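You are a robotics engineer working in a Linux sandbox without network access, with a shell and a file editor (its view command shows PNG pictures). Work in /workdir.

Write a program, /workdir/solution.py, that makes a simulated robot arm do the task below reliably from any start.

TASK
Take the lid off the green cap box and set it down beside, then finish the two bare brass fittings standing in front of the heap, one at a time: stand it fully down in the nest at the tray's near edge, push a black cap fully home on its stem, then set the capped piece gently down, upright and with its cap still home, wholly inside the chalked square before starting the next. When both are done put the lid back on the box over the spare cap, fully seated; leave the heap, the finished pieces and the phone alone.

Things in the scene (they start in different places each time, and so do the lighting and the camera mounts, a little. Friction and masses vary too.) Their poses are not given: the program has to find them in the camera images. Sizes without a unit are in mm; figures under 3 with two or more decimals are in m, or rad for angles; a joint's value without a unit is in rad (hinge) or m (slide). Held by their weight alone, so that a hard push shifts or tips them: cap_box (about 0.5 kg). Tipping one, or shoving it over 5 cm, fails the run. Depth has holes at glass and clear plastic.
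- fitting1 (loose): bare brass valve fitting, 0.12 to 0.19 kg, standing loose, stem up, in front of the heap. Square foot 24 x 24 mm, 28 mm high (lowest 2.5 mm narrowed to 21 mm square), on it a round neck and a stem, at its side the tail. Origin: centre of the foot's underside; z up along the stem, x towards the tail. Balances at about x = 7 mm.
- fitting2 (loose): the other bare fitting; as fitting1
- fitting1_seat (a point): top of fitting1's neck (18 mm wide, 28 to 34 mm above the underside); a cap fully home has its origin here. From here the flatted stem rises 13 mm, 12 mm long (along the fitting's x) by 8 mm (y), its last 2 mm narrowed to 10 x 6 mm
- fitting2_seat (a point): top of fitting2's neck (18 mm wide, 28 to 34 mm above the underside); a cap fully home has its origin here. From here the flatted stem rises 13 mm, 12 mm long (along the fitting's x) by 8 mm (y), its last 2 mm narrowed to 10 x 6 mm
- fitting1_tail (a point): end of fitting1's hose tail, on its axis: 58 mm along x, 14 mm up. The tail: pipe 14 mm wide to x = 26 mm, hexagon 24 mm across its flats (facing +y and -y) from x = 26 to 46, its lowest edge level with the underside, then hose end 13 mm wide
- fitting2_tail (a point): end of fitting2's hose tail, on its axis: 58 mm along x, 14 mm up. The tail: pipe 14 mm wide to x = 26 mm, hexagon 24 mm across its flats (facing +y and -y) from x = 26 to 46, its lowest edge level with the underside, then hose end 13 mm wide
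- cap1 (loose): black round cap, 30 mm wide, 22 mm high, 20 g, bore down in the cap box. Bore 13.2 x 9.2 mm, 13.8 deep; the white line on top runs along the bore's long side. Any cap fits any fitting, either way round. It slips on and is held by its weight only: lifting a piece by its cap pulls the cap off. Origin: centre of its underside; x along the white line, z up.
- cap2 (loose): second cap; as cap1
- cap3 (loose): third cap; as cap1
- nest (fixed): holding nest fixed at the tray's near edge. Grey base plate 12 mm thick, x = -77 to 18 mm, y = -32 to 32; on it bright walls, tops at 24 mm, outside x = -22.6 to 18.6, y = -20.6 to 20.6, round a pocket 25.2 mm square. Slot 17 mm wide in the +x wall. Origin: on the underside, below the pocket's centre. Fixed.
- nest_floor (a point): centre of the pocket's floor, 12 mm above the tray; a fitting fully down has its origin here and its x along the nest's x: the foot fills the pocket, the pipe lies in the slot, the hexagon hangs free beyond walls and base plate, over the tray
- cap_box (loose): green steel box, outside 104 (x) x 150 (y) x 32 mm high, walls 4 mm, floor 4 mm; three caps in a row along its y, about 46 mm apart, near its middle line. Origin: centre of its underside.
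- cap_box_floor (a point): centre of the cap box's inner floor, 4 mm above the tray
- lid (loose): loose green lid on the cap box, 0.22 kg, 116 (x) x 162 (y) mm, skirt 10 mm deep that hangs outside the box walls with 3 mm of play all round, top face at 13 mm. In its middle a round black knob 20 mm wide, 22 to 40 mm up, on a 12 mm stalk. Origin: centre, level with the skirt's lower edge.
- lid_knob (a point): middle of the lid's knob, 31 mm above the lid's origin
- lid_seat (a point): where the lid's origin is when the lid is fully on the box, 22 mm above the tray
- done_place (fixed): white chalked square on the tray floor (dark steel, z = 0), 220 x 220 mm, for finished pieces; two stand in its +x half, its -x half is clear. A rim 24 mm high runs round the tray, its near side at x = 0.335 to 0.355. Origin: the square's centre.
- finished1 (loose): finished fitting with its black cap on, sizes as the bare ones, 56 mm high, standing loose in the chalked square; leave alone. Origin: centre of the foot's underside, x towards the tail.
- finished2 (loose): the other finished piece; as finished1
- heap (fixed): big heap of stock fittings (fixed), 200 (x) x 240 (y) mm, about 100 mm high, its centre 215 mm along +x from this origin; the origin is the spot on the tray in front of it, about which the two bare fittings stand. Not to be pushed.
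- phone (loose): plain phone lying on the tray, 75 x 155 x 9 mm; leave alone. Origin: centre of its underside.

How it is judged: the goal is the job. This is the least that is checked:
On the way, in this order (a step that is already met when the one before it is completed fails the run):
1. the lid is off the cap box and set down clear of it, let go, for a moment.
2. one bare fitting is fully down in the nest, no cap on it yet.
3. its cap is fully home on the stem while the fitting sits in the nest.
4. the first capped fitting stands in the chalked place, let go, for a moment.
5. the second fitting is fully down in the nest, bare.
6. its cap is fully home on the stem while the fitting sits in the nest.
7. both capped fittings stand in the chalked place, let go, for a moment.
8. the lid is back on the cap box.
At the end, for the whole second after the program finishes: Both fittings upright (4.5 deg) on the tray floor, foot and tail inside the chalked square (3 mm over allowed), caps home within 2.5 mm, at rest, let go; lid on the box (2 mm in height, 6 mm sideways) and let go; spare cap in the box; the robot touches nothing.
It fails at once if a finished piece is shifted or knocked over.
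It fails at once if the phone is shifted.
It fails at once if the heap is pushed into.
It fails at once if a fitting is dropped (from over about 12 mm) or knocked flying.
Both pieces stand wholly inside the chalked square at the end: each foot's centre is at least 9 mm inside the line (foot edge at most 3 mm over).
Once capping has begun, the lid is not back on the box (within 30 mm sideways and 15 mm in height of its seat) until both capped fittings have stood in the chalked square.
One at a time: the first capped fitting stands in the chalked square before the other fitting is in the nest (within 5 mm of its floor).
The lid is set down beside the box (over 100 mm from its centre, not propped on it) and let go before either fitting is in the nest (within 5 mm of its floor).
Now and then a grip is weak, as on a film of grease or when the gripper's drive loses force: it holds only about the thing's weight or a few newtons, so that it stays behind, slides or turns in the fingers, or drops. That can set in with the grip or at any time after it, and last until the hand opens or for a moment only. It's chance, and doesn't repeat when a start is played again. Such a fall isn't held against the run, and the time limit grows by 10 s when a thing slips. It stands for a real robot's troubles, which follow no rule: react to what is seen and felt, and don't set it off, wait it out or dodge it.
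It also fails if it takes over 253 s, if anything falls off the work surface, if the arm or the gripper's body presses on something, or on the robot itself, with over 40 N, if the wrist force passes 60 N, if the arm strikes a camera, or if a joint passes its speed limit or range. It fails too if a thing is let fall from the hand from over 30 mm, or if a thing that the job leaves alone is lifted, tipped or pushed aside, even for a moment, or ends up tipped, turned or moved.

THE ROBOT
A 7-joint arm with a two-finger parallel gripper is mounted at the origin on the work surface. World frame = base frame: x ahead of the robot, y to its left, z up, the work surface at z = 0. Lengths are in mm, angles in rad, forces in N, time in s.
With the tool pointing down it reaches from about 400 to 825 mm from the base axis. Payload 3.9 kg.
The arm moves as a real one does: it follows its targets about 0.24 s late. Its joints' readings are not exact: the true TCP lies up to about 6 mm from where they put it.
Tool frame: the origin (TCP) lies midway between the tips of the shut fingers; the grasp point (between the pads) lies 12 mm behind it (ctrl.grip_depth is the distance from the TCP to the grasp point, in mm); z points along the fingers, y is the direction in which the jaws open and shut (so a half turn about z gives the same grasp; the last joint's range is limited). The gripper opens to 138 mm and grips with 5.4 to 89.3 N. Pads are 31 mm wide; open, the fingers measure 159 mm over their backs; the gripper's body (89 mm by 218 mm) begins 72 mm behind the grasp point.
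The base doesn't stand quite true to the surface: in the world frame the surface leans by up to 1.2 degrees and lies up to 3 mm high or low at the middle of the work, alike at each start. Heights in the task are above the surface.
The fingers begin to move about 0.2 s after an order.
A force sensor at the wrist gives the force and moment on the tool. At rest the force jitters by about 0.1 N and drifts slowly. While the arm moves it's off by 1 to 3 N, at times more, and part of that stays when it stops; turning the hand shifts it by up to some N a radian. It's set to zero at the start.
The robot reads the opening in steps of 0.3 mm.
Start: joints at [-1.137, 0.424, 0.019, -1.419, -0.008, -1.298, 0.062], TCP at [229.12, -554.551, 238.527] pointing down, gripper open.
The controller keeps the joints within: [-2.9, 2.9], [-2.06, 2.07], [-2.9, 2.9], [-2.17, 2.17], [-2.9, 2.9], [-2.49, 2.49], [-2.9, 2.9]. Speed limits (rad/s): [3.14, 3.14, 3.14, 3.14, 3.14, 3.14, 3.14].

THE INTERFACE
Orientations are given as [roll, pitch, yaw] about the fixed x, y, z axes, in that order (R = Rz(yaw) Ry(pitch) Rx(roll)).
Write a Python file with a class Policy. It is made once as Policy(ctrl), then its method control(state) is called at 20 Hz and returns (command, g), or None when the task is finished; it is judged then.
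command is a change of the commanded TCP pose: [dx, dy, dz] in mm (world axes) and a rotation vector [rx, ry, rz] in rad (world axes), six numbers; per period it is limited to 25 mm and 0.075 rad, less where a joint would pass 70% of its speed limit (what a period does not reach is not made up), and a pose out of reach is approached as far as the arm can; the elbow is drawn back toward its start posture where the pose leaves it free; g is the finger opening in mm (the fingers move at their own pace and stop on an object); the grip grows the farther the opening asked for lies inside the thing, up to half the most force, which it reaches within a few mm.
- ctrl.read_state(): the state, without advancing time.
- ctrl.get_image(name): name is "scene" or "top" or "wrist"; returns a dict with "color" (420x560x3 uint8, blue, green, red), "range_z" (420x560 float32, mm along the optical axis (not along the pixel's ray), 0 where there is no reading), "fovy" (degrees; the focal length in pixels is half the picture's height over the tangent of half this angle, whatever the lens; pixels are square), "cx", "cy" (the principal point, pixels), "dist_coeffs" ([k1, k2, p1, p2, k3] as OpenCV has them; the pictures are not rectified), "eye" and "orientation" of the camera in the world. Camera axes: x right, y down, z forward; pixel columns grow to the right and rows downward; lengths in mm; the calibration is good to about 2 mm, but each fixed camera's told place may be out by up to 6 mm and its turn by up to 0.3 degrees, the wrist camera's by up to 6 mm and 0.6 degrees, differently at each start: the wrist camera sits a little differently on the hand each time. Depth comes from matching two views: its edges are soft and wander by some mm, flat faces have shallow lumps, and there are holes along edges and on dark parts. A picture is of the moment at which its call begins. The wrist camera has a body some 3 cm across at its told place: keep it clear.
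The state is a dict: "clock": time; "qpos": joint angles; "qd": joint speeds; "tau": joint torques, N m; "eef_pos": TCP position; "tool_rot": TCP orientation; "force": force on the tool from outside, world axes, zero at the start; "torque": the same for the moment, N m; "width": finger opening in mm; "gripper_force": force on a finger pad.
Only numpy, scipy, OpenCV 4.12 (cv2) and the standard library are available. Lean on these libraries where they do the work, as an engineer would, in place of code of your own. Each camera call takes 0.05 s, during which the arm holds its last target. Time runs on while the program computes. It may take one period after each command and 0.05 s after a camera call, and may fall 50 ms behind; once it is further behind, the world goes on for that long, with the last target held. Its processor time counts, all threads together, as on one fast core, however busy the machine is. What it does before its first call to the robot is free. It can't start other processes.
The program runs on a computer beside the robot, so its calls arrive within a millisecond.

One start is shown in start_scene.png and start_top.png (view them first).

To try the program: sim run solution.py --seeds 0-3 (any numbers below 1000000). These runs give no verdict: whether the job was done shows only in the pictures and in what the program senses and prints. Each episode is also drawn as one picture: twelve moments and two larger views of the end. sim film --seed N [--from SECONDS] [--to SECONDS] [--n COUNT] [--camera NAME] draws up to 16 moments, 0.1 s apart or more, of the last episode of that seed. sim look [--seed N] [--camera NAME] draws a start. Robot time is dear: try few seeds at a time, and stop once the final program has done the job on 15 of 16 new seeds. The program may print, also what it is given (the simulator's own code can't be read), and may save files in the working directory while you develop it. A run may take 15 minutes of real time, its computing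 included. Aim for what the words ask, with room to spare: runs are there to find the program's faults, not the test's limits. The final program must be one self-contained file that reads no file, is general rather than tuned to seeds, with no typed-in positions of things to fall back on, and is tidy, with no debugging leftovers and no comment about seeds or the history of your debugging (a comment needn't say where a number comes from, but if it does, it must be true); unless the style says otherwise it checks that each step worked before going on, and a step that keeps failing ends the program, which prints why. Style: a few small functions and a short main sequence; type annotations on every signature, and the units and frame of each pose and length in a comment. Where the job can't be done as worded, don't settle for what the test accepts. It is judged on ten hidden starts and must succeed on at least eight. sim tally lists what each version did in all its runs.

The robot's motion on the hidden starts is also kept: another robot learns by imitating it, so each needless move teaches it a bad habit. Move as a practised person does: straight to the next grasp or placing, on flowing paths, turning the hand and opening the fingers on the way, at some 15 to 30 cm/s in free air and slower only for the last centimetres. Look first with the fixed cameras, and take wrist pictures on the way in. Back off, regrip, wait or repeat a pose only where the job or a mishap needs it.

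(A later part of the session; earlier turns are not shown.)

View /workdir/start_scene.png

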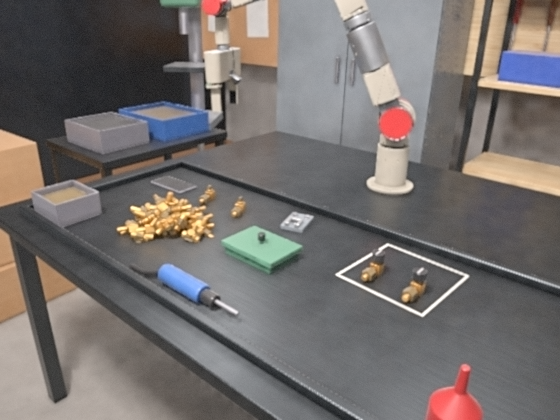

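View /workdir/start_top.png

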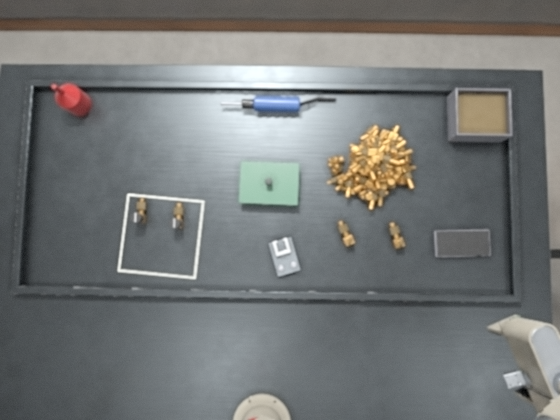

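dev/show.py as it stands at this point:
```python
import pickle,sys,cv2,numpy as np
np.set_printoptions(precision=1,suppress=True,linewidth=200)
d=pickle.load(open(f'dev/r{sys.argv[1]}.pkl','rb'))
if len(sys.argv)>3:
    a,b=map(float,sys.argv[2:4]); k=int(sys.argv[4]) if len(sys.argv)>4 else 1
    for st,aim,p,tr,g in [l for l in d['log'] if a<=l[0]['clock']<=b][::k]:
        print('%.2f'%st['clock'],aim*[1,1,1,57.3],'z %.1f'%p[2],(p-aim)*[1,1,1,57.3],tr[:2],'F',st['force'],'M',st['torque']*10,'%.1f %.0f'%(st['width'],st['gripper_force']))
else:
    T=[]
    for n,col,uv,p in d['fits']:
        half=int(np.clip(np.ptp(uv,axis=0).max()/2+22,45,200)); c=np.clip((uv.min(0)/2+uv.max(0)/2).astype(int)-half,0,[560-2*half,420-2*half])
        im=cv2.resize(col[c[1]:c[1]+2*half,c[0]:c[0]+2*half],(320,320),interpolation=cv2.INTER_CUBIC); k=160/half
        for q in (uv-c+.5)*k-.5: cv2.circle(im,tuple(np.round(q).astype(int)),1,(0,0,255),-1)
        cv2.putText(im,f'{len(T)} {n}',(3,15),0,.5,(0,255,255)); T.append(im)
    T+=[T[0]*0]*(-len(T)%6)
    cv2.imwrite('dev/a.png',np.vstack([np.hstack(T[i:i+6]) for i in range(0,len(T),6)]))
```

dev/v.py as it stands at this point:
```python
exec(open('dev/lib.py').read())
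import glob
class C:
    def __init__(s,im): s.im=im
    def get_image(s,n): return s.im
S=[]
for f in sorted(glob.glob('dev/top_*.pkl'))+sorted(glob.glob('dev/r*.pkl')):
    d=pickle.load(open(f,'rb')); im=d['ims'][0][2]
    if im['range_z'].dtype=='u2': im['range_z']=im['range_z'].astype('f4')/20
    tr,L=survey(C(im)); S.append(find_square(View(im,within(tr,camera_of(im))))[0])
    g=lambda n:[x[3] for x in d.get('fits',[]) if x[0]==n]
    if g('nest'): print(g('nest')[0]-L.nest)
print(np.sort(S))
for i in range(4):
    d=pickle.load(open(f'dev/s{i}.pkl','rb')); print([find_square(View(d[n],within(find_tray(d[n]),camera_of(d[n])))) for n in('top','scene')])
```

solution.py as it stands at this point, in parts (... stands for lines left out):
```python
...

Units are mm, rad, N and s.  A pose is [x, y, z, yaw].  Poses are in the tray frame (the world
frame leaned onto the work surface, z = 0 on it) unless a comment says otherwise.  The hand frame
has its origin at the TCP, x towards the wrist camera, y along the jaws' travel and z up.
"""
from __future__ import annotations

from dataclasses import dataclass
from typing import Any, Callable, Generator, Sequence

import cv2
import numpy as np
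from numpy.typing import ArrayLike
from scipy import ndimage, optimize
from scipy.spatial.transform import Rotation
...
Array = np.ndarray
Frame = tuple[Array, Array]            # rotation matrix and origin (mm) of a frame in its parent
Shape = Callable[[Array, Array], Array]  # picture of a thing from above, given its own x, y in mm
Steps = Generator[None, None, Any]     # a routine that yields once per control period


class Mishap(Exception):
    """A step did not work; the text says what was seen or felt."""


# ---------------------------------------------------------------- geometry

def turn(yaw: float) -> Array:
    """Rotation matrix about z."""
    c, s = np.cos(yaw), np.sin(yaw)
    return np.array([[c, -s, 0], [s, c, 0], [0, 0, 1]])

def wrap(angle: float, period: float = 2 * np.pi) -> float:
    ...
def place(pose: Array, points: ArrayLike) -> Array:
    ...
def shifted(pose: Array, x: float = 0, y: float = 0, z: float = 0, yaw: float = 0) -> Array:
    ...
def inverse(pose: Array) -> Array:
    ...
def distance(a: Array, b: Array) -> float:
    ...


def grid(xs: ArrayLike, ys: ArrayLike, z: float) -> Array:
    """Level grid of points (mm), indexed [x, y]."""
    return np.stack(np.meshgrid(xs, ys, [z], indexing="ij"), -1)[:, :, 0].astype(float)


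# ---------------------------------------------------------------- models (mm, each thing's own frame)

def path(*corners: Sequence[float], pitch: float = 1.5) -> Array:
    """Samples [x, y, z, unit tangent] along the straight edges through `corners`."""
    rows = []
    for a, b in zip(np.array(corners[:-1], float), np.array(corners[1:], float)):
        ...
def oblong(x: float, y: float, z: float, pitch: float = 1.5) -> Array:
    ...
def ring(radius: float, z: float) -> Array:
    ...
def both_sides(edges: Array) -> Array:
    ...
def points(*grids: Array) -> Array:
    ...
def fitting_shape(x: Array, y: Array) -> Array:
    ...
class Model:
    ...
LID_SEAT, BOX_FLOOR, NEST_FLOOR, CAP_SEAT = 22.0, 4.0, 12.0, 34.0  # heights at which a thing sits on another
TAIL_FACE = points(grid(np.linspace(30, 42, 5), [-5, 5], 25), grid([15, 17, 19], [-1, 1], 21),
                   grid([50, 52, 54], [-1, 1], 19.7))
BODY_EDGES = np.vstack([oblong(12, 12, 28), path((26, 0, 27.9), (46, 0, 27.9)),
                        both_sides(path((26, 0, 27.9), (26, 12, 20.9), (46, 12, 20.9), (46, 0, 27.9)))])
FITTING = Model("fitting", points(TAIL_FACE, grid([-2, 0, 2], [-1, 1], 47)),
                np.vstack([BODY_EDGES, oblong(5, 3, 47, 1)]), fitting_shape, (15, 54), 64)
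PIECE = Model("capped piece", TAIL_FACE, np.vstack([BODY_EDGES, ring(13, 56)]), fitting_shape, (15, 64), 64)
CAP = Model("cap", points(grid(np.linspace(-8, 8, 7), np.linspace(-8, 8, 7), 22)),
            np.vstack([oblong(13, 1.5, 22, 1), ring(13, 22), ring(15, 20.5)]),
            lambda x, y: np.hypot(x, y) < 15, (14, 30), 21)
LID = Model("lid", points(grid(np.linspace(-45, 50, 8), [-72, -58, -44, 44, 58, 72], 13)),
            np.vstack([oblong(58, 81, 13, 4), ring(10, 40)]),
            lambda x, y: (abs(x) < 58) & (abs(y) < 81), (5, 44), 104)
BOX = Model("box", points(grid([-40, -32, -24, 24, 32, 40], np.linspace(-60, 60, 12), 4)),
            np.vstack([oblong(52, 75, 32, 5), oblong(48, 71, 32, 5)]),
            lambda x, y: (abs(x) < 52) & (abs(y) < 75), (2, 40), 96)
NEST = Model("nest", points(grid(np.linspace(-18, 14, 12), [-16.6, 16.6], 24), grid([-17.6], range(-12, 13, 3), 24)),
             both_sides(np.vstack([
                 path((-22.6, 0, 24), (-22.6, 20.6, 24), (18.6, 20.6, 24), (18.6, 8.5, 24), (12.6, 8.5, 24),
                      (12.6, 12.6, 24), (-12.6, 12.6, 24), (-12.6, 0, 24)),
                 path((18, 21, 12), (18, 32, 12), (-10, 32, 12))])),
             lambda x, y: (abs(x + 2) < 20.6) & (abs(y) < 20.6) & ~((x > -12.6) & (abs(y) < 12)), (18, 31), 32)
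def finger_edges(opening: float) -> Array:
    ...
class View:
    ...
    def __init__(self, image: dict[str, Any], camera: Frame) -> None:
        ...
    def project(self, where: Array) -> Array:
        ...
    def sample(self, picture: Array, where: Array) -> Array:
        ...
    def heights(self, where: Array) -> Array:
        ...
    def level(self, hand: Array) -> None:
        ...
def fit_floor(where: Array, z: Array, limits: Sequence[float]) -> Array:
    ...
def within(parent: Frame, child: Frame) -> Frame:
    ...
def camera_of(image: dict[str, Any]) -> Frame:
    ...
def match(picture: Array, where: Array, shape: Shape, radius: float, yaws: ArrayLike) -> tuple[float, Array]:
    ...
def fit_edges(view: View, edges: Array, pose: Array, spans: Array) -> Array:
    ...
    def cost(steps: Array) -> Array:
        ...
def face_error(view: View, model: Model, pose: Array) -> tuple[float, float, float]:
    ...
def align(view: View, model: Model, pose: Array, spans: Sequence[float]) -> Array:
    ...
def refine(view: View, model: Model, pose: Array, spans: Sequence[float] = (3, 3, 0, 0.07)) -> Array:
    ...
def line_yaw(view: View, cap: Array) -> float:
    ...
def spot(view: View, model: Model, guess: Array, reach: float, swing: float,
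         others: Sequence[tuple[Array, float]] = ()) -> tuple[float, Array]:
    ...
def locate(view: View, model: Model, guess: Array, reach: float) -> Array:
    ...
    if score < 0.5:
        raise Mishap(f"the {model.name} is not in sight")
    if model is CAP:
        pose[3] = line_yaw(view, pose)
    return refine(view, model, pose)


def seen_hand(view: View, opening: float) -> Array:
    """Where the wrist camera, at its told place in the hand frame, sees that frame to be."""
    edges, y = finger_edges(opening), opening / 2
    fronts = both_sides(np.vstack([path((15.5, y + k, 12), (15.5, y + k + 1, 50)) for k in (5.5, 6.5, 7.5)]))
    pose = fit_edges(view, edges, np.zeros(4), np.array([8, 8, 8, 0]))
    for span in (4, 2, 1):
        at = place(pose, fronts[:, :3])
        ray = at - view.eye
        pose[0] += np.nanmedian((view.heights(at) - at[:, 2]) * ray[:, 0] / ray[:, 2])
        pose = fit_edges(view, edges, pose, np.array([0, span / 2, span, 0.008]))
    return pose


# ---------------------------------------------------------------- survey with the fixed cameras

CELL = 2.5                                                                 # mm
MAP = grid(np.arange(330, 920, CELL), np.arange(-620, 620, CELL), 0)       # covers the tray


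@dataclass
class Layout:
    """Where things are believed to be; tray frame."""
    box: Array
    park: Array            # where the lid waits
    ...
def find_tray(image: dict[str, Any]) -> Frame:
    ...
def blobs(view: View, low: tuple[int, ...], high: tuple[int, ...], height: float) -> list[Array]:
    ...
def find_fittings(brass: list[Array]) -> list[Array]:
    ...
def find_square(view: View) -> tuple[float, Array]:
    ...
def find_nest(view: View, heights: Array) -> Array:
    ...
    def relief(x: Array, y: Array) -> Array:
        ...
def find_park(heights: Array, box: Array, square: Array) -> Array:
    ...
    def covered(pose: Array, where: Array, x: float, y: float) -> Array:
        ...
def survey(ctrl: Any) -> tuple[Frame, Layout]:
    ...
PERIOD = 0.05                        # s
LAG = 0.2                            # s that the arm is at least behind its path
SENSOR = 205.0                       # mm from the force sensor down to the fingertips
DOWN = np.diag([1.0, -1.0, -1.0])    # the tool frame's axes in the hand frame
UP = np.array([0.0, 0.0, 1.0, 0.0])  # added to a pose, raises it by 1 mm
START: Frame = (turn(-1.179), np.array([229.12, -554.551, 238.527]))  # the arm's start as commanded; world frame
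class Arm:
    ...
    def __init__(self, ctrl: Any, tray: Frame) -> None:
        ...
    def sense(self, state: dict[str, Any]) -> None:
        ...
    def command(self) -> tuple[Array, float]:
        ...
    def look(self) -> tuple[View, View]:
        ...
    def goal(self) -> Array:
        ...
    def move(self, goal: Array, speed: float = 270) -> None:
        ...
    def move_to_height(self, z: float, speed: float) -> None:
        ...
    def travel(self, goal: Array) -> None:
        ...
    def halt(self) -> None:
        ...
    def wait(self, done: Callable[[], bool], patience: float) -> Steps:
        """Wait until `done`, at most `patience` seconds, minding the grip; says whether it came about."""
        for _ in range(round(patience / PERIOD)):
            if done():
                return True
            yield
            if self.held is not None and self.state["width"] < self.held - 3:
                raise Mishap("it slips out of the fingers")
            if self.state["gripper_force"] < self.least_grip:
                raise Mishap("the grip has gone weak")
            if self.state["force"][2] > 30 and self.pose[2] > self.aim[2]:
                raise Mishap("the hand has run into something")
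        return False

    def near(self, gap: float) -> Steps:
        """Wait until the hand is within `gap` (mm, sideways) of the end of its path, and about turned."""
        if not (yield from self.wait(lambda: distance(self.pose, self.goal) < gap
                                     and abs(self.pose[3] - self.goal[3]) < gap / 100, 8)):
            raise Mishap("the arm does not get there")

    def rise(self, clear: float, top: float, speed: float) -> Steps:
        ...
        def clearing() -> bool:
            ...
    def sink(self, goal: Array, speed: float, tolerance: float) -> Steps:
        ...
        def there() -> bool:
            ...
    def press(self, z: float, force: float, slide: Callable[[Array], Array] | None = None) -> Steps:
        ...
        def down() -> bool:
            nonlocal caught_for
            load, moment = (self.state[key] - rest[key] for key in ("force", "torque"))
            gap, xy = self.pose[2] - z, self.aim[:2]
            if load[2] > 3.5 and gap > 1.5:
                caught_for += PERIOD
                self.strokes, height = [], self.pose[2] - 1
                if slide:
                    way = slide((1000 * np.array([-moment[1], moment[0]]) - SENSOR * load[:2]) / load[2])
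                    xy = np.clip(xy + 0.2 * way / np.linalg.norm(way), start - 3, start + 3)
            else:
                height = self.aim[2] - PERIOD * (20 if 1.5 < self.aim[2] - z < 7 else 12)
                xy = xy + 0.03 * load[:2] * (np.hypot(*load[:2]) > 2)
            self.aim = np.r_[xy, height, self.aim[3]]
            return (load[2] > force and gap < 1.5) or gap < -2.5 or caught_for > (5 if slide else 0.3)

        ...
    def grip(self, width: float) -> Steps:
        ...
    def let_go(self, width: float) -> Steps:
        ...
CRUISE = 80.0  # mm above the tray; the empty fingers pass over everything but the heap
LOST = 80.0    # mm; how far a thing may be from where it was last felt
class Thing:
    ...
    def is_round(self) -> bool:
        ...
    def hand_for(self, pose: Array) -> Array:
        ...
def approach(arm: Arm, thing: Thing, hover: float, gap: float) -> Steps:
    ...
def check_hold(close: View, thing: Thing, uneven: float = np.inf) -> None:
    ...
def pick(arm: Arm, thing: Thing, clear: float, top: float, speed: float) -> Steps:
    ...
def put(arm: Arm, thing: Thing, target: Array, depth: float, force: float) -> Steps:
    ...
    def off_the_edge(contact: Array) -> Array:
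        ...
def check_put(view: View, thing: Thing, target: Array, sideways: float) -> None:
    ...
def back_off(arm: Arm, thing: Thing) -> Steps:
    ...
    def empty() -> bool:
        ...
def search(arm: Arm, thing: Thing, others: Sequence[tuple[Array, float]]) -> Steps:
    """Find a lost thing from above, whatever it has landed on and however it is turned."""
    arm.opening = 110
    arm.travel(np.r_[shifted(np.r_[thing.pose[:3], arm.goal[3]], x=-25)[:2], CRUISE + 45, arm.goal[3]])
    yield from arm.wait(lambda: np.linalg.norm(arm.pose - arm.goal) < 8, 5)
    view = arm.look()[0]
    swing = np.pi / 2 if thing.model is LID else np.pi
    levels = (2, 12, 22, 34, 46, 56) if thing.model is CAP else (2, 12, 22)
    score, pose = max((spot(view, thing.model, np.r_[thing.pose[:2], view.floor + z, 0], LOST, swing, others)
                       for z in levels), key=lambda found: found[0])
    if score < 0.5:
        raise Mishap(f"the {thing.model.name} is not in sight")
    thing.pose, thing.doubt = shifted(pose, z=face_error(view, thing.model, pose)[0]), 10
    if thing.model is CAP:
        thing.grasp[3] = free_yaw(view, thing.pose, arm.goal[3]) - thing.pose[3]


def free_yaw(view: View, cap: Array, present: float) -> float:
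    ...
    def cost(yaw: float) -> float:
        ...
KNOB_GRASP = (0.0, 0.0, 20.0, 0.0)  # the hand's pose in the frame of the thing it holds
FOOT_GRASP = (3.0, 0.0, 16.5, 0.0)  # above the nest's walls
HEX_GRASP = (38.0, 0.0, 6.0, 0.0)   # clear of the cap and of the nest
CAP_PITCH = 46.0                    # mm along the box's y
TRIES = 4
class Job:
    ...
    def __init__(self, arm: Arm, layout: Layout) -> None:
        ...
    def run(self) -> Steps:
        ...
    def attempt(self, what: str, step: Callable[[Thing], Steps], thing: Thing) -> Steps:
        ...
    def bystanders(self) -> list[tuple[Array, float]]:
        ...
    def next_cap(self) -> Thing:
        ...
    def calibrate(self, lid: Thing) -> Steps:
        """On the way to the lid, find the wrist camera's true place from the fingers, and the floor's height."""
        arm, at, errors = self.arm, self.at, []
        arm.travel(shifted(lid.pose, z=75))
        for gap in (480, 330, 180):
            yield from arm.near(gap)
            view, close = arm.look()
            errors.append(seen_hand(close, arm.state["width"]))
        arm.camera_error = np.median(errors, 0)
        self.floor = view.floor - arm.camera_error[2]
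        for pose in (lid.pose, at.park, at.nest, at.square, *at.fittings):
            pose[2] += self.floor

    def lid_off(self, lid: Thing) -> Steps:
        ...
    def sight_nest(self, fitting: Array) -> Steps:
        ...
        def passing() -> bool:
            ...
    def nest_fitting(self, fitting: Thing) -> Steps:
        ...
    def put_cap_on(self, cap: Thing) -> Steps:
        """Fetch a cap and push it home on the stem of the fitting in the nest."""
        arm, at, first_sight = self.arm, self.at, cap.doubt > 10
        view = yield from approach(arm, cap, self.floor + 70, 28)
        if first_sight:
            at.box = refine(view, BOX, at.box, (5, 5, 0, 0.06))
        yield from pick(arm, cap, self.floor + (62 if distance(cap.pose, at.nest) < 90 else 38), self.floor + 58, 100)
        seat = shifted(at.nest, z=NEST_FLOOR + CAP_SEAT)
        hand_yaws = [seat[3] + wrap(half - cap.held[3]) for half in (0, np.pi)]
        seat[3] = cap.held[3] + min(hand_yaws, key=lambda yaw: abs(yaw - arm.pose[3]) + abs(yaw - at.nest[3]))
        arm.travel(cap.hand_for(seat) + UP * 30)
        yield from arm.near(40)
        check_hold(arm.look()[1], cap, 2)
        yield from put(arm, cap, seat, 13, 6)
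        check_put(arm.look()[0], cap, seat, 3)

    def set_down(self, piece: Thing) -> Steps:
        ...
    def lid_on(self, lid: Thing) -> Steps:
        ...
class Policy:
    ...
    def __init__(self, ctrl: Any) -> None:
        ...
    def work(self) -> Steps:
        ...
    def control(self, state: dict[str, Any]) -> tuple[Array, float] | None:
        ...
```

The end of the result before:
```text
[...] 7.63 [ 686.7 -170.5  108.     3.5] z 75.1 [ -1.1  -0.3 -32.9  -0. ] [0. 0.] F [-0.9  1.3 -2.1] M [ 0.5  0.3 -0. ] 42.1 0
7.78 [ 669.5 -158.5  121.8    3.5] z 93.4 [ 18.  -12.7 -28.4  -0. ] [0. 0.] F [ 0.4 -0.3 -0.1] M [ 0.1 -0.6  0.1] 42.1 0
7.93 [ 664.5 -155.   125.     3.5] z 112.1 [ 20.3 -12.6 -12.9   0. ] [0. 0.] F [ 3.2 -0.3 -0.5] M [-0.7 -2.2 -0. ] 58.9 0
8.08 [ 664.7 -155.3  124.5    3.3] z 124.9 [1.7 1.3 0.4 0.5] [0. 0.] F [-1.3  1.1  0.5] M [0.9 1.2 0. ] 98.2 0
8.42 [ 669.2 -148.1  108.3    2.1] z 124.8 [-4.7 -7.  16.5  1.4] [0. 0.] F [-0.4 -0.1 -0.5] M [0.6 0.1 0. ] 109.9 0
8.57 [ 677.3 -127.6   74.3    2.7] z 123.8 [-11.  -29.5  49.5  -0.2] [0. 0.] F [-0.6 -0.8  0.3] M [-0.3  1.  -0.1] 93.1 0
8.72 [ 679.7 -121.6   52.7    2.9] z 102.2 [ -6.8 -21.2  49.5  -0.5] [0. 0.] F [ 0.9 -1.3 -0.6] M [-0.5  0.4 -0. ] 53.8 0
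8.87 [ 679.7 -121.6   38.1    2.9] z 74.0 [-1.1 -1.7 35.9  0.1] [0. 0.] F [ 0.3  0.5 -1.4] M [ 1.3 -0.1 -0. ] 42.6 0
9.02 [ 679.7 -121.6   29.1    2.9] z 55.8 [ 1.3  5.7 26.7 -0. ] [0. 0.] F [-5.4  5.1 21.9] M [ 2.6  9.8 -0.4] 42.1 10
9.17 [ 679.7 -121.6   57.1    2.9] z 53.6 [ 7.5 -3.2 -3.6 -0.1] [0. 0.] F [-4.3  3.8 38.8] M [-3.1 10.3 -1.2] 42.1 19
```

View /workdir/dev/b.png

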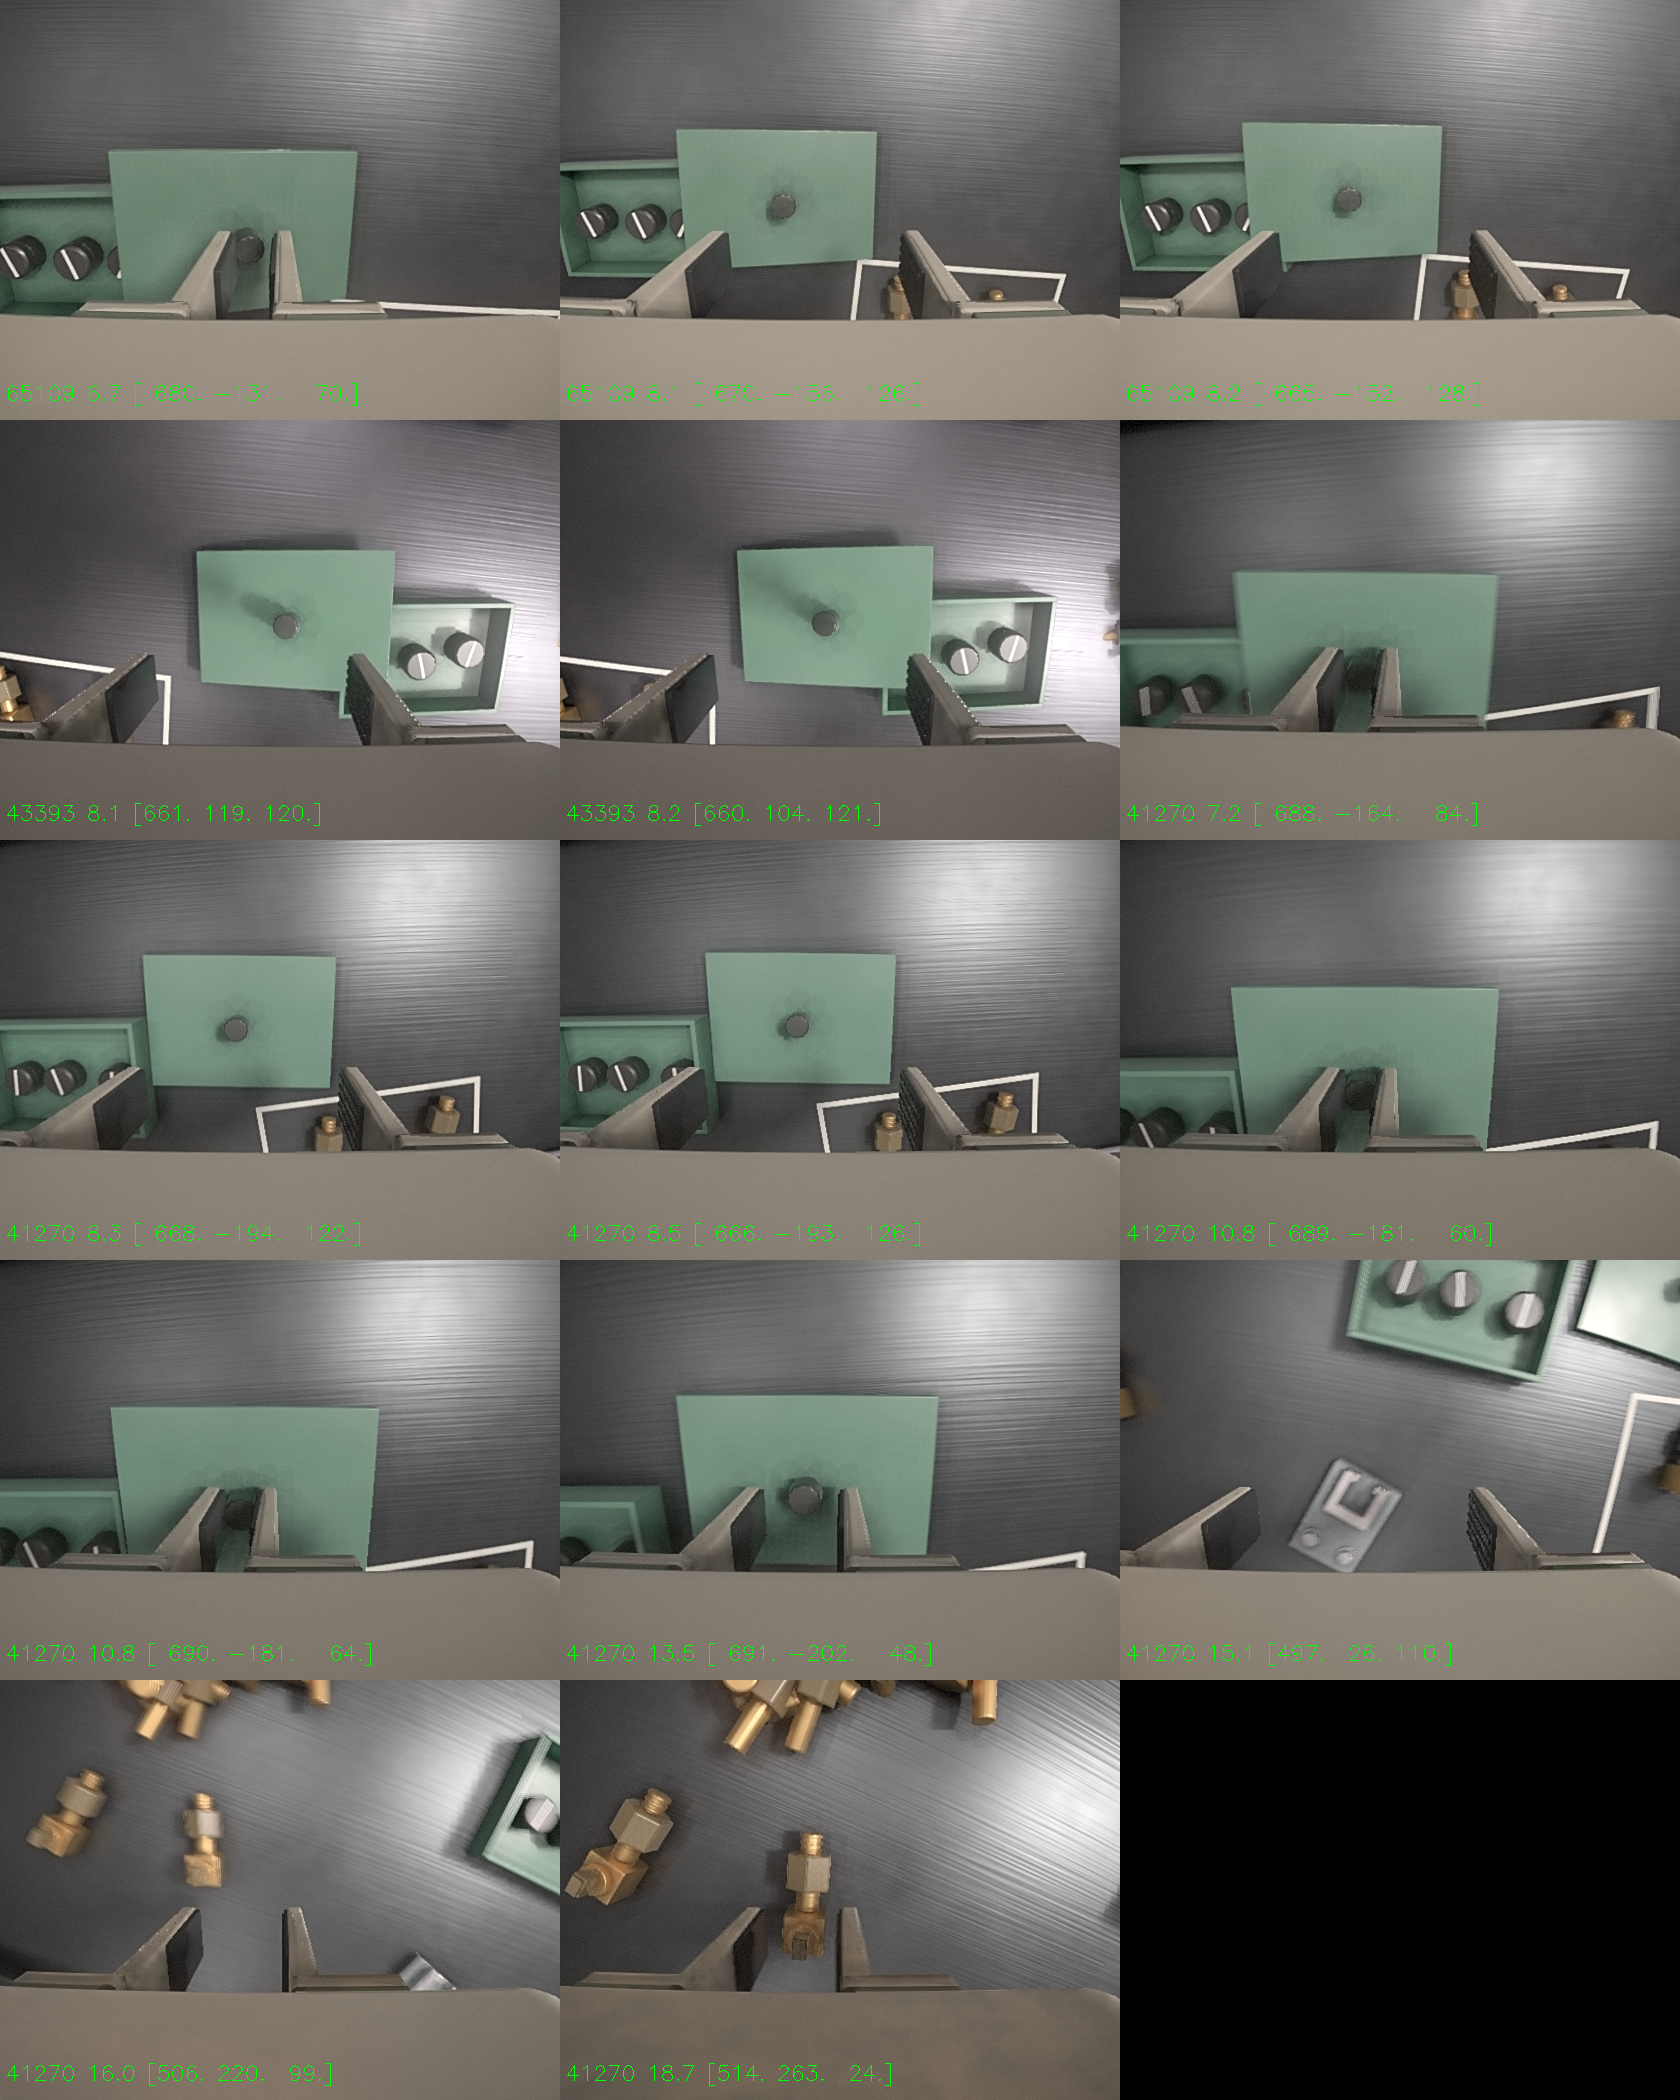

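```bash
cd /workdir; cat > dev/v.py <<'E'
exec(open('dev/lib.py').read())
import glob
T=[]
for f in sorted(glob.glob('dev/r*.pkl')):
    d=load(f[5:-4]); 
    if d['cal'] is None: continue
    cal=d['cal']; d['cal']=np.zeros(4); V=views(d); r=[]
    for st,v,h,p,im in V[:3]:
        e=seen_hand(h,st['width']); r.append(e[:3])
        if '41270' in f:
            c=cv2.resize(h.color[200:340,150:350],None,fx=3,fy=3,interpolation=cv2.INTER_CUBIC)
            for q in (h.project(place(e,finger_edges(st['width'])[:,:3]))-[150,200]+.5)*3-.5: cv2.circle(c,tuple(np.round(q).astype(int)),1,(0,0,255),-1)
            T.append(c)
    print(f,*r,'floor',(d['tray'][0]@d['fits'][0][3][:3]+d['tray'][1]-[0,0,22])[2].round(1)-(.013*(d['fits'][0][3][0]-650)-.0138*d['fits'][0][3][1]).round(1))
cv2.imwrite('dev/a.png',np.hstack(T))
E
python3 dev/v.py; python3 dev/show.py 41270 16.8 18.4 2
```

View /workdir/dev/a.png

```text
dev/r32353.pkl [-1.08  0.65  3.15] [-1.16  0.63  2.48] [-1.25  0.54  2.39] floor 1.1
dev/r33025.pkl [-3.59  2.73  2.23] [-3.35  3.22  2.62] [-3.49  3.34  2.84] floor 0.30000000000000004
dev/r35557.pkl [ 0.15 -1.2  -3.48] [ 0.34 -1.17 -2.61] [ 0.29 -1.24 -3.18] floor 0.1
dev/r40740.pkl [-5.57 -2.98 -1.98] [-5.66 -2.87 -1.88] [-5.66 -2.97 -1.93] floor 1.6
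dev/r41270.pkl [0.05 4.35 5.85] [ -0.11   4.19 -10.19] [-0.08  4.14 -8.82] floor 15.4
dev/r43393.pkl [-3.88  0.07  4.32] [-3.86  0.12  4.45] [-3.71  0.13  3.16] floor 2.1
dev/r44199.pkl [-4.63 -1.86 -0.55] [-4.72 -1.87 -0.53] [-4.72 -2.01 -0.29] floor 2.6999999999999997
dev/r44224.pkl [-1.09 -3.36  1.63] [-1.06 -3.36  2.16] [-1.11 -3.38  2.18] floor 0.2
dev/r44934.pkl [ 3.5  -2.45 -1.18] [ 3.67 -2.4  -0.73] [ 3.71 -2.43 -0.5 ] floor 1.3
dev/r51712.pkl [-3.88 -2.88  4.26] [-3.9  -2.87  4.39] [-3.76 -2.89  4.64] floor 1.1
dev/r52506.pkl [ 1.22 -0.78  4.97] [ 1.07 -0.38  5.12] [ 1.11 -0.29  5.44] floor 1.4
dev/r58295.pkl [-0.54 -1.32  4.88] [-0.55 -1.36  4.47] [-0.37 -1.24  4.27] floor 0.2
dev/r64388.pkl [-2.42  1.09  1.54] [-1.3   0.59 -7.93] [-4.89 -4.74 -3.65] floor 0.6
dev/r65109.pkl [-3.61 -2.26  1.53] [-3.59 -2.4   1.44] [-3.71 -2.67 -0.1 ] floor 1.0
dev/r68891.pkl [-1.05 -4.14  3.05] [-1.02 -4.05  3.12] [-0.98 -4.09  3.19] floor 1.2999999999999998
dev/r70673.pkl [-4.3   2.53 -0.62] [-4.32  2.77 -0.82] [-4.36  2.77 -0.98] floor 0.3
dev/r71771.pkl [-1.19 -3.02  5.88] [-1.31 -2.95  5.77] [-1.05 -2.91  5.55] floor 0.5
16.82 [515.8 262.7  30.9  23.5] z 54.6 [ 2.5  0.4 23.7  0. ] [0. 0.] F [-0.2 -1.2 -0.3] M [ 0.3 -0.   0.1] 45.9 0
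16.92 [515.8 262.7  29.2  23.5] z 44.5 [ 0.3 -0.3 15.3  0. ] [0. 0.] F [-1.4 -0.7 -0.9] M [0.4 0.2 0. ] 45.9 0
17.02 [515.8 262.7  29.1  23.5] z 37.1 [ 0.1 -0.1  8.   0. ] [0. 0.] F [-0.4 -0.2 -0.1] M [ 0.6 -0.1  0.1] 45.9 0
17.12 [515.8 262.7  29.1  23.5] z 32.8 [-0.1  0.   3.7  0. ] [0. 0.] F [-0.4  0.1 -0.5] M [ 0.7 -0.1  0.2] 45.9 0
17.22 [515.8 262.7  29.1  23.5] z 30.8 [0.  0.1 1.7 0. ] [0. 0.] F [-0.6 -0.  -0.7] M [ 0.6 -0.   0.2] 45.9 0
17.32 [515.8 262.7  29.1  23.5] z 30.0 [0.1 0.1 0.9 0. ] [0. 0.] F [-0.6 -0.3 -0.7] M [ 0.5 -0.1  0.2] 45.9 0
17.42 [515.8 262.7  29.1  23.5] z 29.5 [-0.1  0.   0.4  0. ] [0. 0.] F [-0.8 -0.5 -0.6] M [ 0.5 -0.2  0. ] 40.0 0
17.52 [515.8 262.7  29.1  23.5] z 29.2 [-0.4 -0.2  0.1  0. ] [0. 0.] F [-0.5 -0.4 -0.8] M [ 0.6 -0.2  0.1] 21.2 0
17.62 [515.8 262.7  29.1  23.5] z 29.0 [-0.5 -0.5 -0.1  0. ] [0. 0.] F [-0.6 -0.2  0.4] M [ 0.3 -0.2  0.1] 17.6 3
17.72 [515.8 262.7  29.1  23.5] z 28.9 [-0.5 -0.5 -0.2  0. ] [0. 0.] F [-0.5 -0.1  1.5] M [ 0.3 -0.4  0.1] 17.1 8
17.82 [515.8 262.7  29.1  23.5] z 28.9 [-0.5 -0.5 -0.2  0. ] [0. 0.] F [-0.4 -0.1  2.9] M [ 0.3 -0.4  0.1] 17.1 8
17.92 [515.8 262.7  29.1  23.5] z 28.9 [-0.5 -0.5 -0.2  0. ] [0. 0.] F [-0.5 -0.3  4.5] M [ 0.2 -0.4  0.1] 17.1 8
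18.02 [515.8 262.7  29.1  23.5] z 28.8 [-0.6 -0.5 -0.3  0. ] [0. 0.] F [-0.5 -0.1  6. ] M [ 0.3 -0.4  0.1] 17.1 8
18.12 [515.8 262.7  29.1  23.5] z 28.8 [-0.6 -0.5 -0.3  0. ] [0. 0.] F [-0.5 -0.   7.2] M [ 0.2 -0.3  0. ] 17.1 8
18.22 [515.8 262.7  28.8  23.5] z 28.8 [-0.5 -0.5 -0.   0. ] [0. 0.] F [-0.5 -0.1  7.8] M [ 0.4 -0.3  0.2] 17.1 8
18.32 [515.8 262.7  28.8  23.5] z 28.8 [-0.5 -0.5 -0.   0. ] [0. 0.] F [-0.7 -0.2  7.8] M [0.1 0.2 0.1] 17.1 8
```

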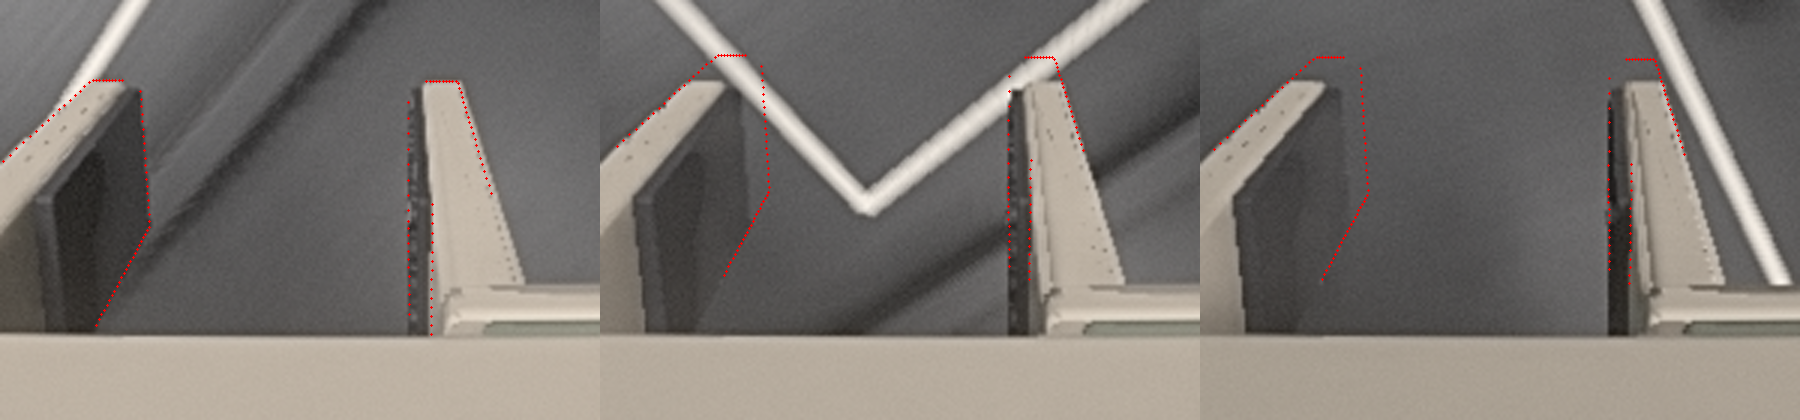

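```bash
cd /workdir; python3 - <<'E'
s=open('solution.py').read()
def R(a,b):
    global s
    assert s.count(a)>=1,a
    s=s.replace(a,b)
def B(a,b,new):
    global s
    i=s.index(a); j=s.index(b,i); s=s[:i]+new+s[j:]
R("from dataclasses import","from copy import copy\nfrom dataclasses import")
B("def seen_hand","# -------------",'''def seen_hand(view: View, opening: float) -> Array:
    """The pose at which the wrist camera, from its told place in the hand frame, sees that frame.

    The fingers' outline in depth is unmistakable but wavy; the colour picture gives the last millimetre.
    """
    edges, y = finger_edges(opening), opening / 2
    fronts = both_sides(np.vstack([path((15.5, y + k, 12), (15.5, y + k + 1, 50)) for k in (5.5, 6.5, 7.5)]))
    outline = copy(view)
    outline.color = np.dstack([np.select([view.depth == 0, view.depth > 230], [10, 20]).astype("f4")] * 3)
    pose = fit_edges(outline, edges, np.zeros(4), np.array([8, 8, 8, 0]))
    for picture, span in ((outline, 8), (outline, 3), (view, 2), (view, 1)):
        at = place(pose, fronts[:, :3])
        ray = at - view.eye
        pose[0] += np.nanmedian((view.heights(at) - at[:, 2]) * ray[:, 0] / ray[:, 2])
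        pose = fit_edges(picture, edges, pose, np.array([0, span / 2, span, 0.008 * (picture is view)]))
    return pose


''')
R("self.strokes, height = [], self.pose[2] - 1\n","self.strokes, height = [], self.pose[2] + 0.6 * (load[2] - 5)\n")
R("if load[2] > 3.5 and gap > 1.5:","if load[2] > 3 and gap > 1.5:")
R("xy + 0.2 * way / np.linalg.norm(way), start - 3, start + 3)","xy + 0.3 * way / np.linalg.norm(way), start - 7, start + 7)")
R('''if self.state["force"][2] > 30 and self''','''if self.state["force"][2] > (35 if self.stiffen else 14) and self''')
R('''within `gap` (mm, sideways) of the end of its path, and about turned."""
        if not (yield from self.wait(lambda: distance(self.pose, self.goal) < gap''','''within `gap` (mm) of the end of its path, and about turned."""
        if not (yield from self.wait(lambda: np.linalg.norm((self.pose - self.goal)[:3]) < gap''')
R('''    thing.pose, thing.doubt = shifted(pose, z=face_error(view, thing.model, pose)[0]), 10
''','''    if thing.model is LID:  # it may lie aslant on the box, so go by the top of its knob
        where = points(grid(pose[0] + np.arange(-35, 36), pose[1] + np.arange(-35, 36), view.floor + 55))
        heights = view.heights(where)
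        top = np.nanpercentile(heights[heights < view.floor + 90], 97)
        knob = np.median(where[abs(heights - top) < 5], 0)
        knob = view.eye + (knob - view.eye) * (top - view.eye[2]) / (knob[2] - view.eye[2])
        thing.pose, thing.doubt = np.r_[knob[:2], top - thing.top, pose[3]], 0
    else:
        thing.pose, thing.doubt = shifted(pose, z=face_error(view, thing.model, pose)[0]), 10
''')
R("for pose in (lid.pose, at.park,","for pose in (lid.pose, at.box, at.park,")
R("refine(view, BOX, at.box, (5, 5, 0, 0.06))","refine(view, BOX, at.box, (10, 10, 0, 0.1))")
open('solution.py','w').write(s)
E
python3 dev/v.py 2>&1 | cut -d f -f1
cat > dev/v2.py <<'E'
exec(open('dev/lib.py').read())
import glob
for f in sorted(glob.glob('dev/r*.pkl')):
    d=load(f[5:-4]); b=[x[3] for x in d['fits'] if x[0]=='box']
    if not b: continue
    for st,v,h,p,im in views(d):
        if distance(p,b[0])<80 and abs(abs(p[3])-1.57)<.5 and st['width']>45:
            v.level(p); t=time.process_time()
            print(f,[(refine(v,BOX,b[0]+o,(10,10,0,.1))-b[0])[[0,1,3]] for o in ([0,0,0,0],[6,-6,0,.05],[-4,4,0,-.05])],round((time.process_time()-t)/3,3))
E
python3 dev/v2.py
```

```text
dev/r32353.pkl [-1.06  0.62  3.22] [-1.11  0.64  2.62] [-1.21  0.53  2.72] 
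dev/r33025.pkl [-3.5   2.77  2.21] [-3.39  3.26  2.52] [-3.47  2.95  2.74] 
dev/r35557.pkl [ 0.2  -1.2  -3.73] [ 0.32 -1.16 -2.61] [ 0.32 -1.23 -3.21] 
dev/r40740.pkl [-5.68 -2.96 -2.12] [-5.66 -2.96 -2.18] [-5.68 -2.94 -1.95] 
dev/r41270.pkl [-0.02  4.34  5.47] [-0.08  4.18  5.47] [-0.05  4.56  5.48] 
dev/r43393.pkl [-4.06  0.06  3.88] [-3.88  0.07  4.48] [-3.78  0.08  3.49] 
dev/r44199.pkl [-4.61 -1.87 -0.62] [-4.65 -1.86 -0.57] [-4.75 -2.   -0.33] 
dev/r44224.pkl [-1.12 -3.33  1.76] [-1.03 -3.33  2.29] [-1.02 -3.42  1.63] 
dev/r44934.pkl [ 3.63 -2.48 -1.12] [ 3.68 -2.4  -0.88] [ 3.73 -2.44 -0.47] 
dev/r51712.pkl [-3.86 -2.95  4.34] [-3.92 -2.84  4.36] [-3.77 -2.9   4.57] 
dev/r52506.pkl [ 1.25 -0.78  4.68] [ 1.05 -0.39  5.12] [ 1.07 -0.31  5.01] 
dev/r58295.pkl [-0.5  -1.31  4.84] [-0.54 -1.36  4.23] [-0.49 -1.22  3.92] 
dev/r64388.pkl [-2.4   1.09  1.76] [-2.4   1.03  2.87] [-2.5   0.99  1.95] 
dev/r65109.pkl [-3.66 -2.27  1.52] [-3.69 -2.37  1.21] [-3.71 -2.67 -0.24] 
dev/r68891.pkl [-1.06 -4.11  3.1 ] [-1.01 -4.02  3.22] [-0.82 -4.08  3.21] 
dev/r70673.pkl [-4.33  2.59 -0.6 ] [-4.34  2.79 -0.86] [-4.35  2.76 -1.14] 
dev/r71771.pkl [-1.2  -3.    5.74] [-1.32 -2.94  5.72] [-1.09 -2.94  5.47] 
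dev/r32353.pkl [array([0., 0., 0.]), array([-0.03, -0.03,  0.  ]), array([ 0.04, -0.05, -0.  ])] 0.092
dev/r32353.pkl [array([-0.3 , -0.06,  0.01]), array([-0.35, -0.13,  0.01]), array([-0.29, -0.15,  0.  ])] 0.064
dev/r33025.pkl [array([-0.01,  0.01, -0.  ]), array([ 0.05,  0.02, -0.  ]), array([ 0.1 , -0.01, -0.  ])] 0.095
dev/r33025.pkl [array([ 0.26, -0.08, -0.  ]), array([ 0.23, -0.12, -0.  ]), array([ 0.25, -0.11, -0.  ])] 0.122
dev/r35557.pkl [array([0., 0., 0.]), array([0.02, 0.02, 0.  ]), array([-0.01,  0.03,  0.  ])] 0.079
dev/r35557.pkl [array([0.1 , 0.01, 0.  ]), array([0.16, 0.05, 0.  ]), array([0.2, 0. , 0. ])] 0.054
dev/r40740.pkl [array([0., 0., 0.]), array([ 0.  , -0.02,  0.  ]), array([-0.09, -0.05,  0.  ])] 0.08
dev/r40740.pkl [array([0.67, 0.07, 0.  ]), array([ 0.7, -0. ,  0. ]), array([0.58, 0.04, 0.  ])] 0.063
dev/r44199.pkl [array([0., 0., 0.]), array([ 0.04, -0.09, -0.  ]), array([-0.1 , -0.08,  0.  ])] 0.072
dev/r44199.pkl [array([-1.01,  0.59,  0.  ]), array([-0.98,  0.54,  0.  ]), array([-0.97,  0.57,  0.  ])] 0.096
dev/r44224.pkl [array([0., 0., 0.]), array([ 0.04, -0.05, -0.  ]), array([ 0.01, -0.06, -0.  ])] 0.1
dev/r44224.pkl [array([ 0.34,  0.14, -0.  ]), array([ 0.32,  0.15, -0.  ]), array([ 0.34,  0.15, -0.  ])] 0.064
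dev/r44934.pkl [array([0., 0., 0.]), array([ 0.02,  0.05, -0.  ]), array([ 0.01,  0.02, -0.  ])] 0.083
dev/r44934.pkl [array([-0.21, -0.22, -0.  ]), array([-0.22, -0.17, -0.  ]), array([-0.28, -0.21, -0.  ])] 0.107
dev/r58295.pkl [array([0., 0., 0.]), array([-0.1 , -0.02, -0.  ]), array([-0.05, -0.07, -0.  ])] 0.087
dev/r58295.pkl [array([ 0.14,  0.08, -0.  ]), array([ 0.17, -0.01, -0.  ]), array([ 0.12,  0.03, -0.  ])] 0.107
dev/r64388.pkl [array([0., 0., 0.]), array([-0.05,  0.02, -0.  ]), array([-0.07, -0.01,  0.  ])] 0.09
dev/r64388.pkl [array([ 0.03, -0.17, -0.  ]), array([ 0.13, -0.18, -0.  ]), array([ 0.06, -0.22, -0.  ])] 0.107
dev/r68891.pkl [array([0., 0., 0.]), array([ 0.01, -0.1 ,  0.  ]), array([-0.04, -0.11,  0.  ])] 0.086
dev/r68891.pkl [array([-0.77, -0.25, -0.  ]), array([-0.81, -0.25, -0.  ]), array([-0.86, -0.25, -0.  ])] 0.138
dev/r68891.pkl [array([-0.06, -0.19,  0.  ]), array([-0.08, -0.21,  0.  ]), array([-0.07, -0.17,  0.  ])] 0.095
dev/r70673.pkl [array([-0.1 , -0.07,  0.  ]), array([-0.11, -0.01,  0.  ]), array([-0.11, -0.06,  0.  ])] 0.074
dev/r70673.pkl [array([-0.24,  0.09,  0.  ]), array([-0.29,  0.05,  0.  ]), array([-0.25,  0.02,  0.  ])] 0.053
dev/r71771.pkl [array([0., 0., 0.]), array([-0.01, -0.05,  0.  ]), array([-0.01, -0.03, -0.  ])] 0.077
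dev/r71771.pkl [array([ 0.19, -0.06, -0.  ]), array([ 0.22,  0.01, -0.  ]), array([ 0.22, -0.02, -0.  ])] 0.113
```

```bash
cd /workdir; sed -i 's/(10, 10, 0, 0.1))/(7, 7, 0, 0.06))/' solution.py; cat solution.py dev/wrap.py dev/f1.py > dev/t1.py; cat solution.py dev/wrap.py dev/f2.py > dev/t2.py; sim run dev/t1.py --seeds 12 | grep -v drawn; sim run dev/t2.py --seeds 14-16
```

```text
seed 12: ran (97.15 s, 0.2 s of it while the program computed)
  peaks (forces smoothed over 0.04 s; joint_speed as a share of its limit): {'wrist_N': 20.33, 'joint_speed': 0.38}
  printed:
    off fitting 6.2
      slid at 17.9 for 14 ticks
    off cap 1.5
      slid at 27.2 for 20 ticks
      put cappe [ 0.76  1.68 -0.4   0.27] slope 0.4 felt [ 0.95  1.64 -0.07]
    41.7 s, picking the fitting: the grip has gone weak
    off fitting 3.0
      slid at 47.2 for 10 ticks
    off cap 4.6
      slid at 55.9 for 101 ticks
      blocked 61.1 10.569501602970718
    61.1 s, trying to cap the fitting: it does not go in
    off cap 0.1
      put cap [ 1.64 -0.22 -0.13 -0.4 ] slope 0.3 felt [ 1.41 -0.24 -0.25]
    off lid 6.2
      slid at 87.0 for 11 ticks
      put lid [ 5.82 -1.93  0.05 -0.42] slope 0.4 felt [ 5.29 -1.96  0.05]
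    89.4 s, trying to put the lid back: it does not stand as it should
    off lid 1.5
      slid at 94.2 for 3 ticks
      put lid [ 1.54  3.56  0.38 -0.06] slope 0.3 felt [1.15 3.56 0.7 ]
      weak (41.77, 5) (95.09, 31) 54
    tag 52506
1 run
seed 14: ran (14.2 s, 0.15 s of it while the program computed)
  peaks (forces smoothed over 0.04 s; joint_speed as a share of its limit): {'wrist_N': 19.4, 'joint_speed': 0.17}
  printed:
    DROP lid 6.4 69.0
    6.7 s, trying to take the lid off: the lid is not where it should be
      held lid [ 0.11  0.   -8.96 -0.02] [-0.4   7.65 -0.05]
      held lid [ 0.32  0.   -9.14 -0.02] [ 0.31  7.45 -0.04]
    12.1 s, trying to take the lid off: the hand has run into something
      blocked 12.7 8.368676226218943
    12.8 s, trying to take the lid off: the hand has run into something
    12.8 s, trying to take the lid off: the hand has run into something
    Giving up: could not take the lid off in 4 tries.
      weak (9.65, 0) (9.65, 0) 1
    tag 65109
seed 15: ran (24.63 s, 0.28 s of it while the program computed)
  peaks (forces smoothed over 0.04 s; joint_speed as a share of its limit): {'wrist_N': 5.11, 'joint_speed': 0.15}
  printed:
    DROP lid 8.5 100.0
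    8.8 s, trying to take the lid off: the lid is not where it should be
      held lid [ -0.07  -0.   -20.01   0.  ] [ 6.55 24.06 -0.03]
    13.2 s, picking the lid: the lid is not where it should be
      blocked 14.9 12.653492963819964
    15.2 s, trying to take the lid off: it has shifted
      held lid [ -0.26   0.   -20.55  -0.01] [ 0.13 22.05  0.01]
    18.7 s, picking the lid: the lid is not where it should be
      blocked 19.5 19.336559003517372
    19.8 s, trying to take the lid off: it has shifted
      held lid [ -1.91   0.   -20.27   0.  ] [ 7.58 23.73 -0.01]
      held lid [ -1.91   0.   -20.27   0.  ] [ 7.38 23.56 -0.01]
    23.2 s, trying to take the lid off: the lid is not where it should be
    Giving up: could not take the lid off in 4 tries.
      weak (11.84, 0) (22.33, 0) 20
    tag 41270
seed 16: ran (16.08 s, 0.13 s of it while the program computed)
  peaks (forces smoothed over 0.04 s; joint_speed as a share of its limit): {'wrist_N': 19.37, 'joint_speed': 0.15}
  printed:
    DROP lid 6.6 54.0
    7.1 s, trying to take the lid off: it slips out of the fingers
      held lid [ -3.35   0.   -14.42  -0.07] [ 1.05 18.35 -0.1 ]
      held lid [ -3.05   0.   -12.53  -0.07] [ 0.13 10.37 -0.1 ]
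    13.9 s, trying to take the lid off: the hand has run into something
      blocked 14.6 5.704433302540242
    14.6 s, trying to take the lid off: the hand has run into something
    14.7 s, trying to take the lid off: the hand has run into something
    Giving up: could not take the lid off in 4 tries.
      weak (10.23, 0) (10.28, 0) 2
    tag 43393
seed 14 drawn, picture: /workdir/pics/film_66_14.png
seed 15 drawn, picture: /workdir/pics/film_66_15.png
seed 16 drawn, picture: /workdir/pics/film_66_16.png
3 run
```

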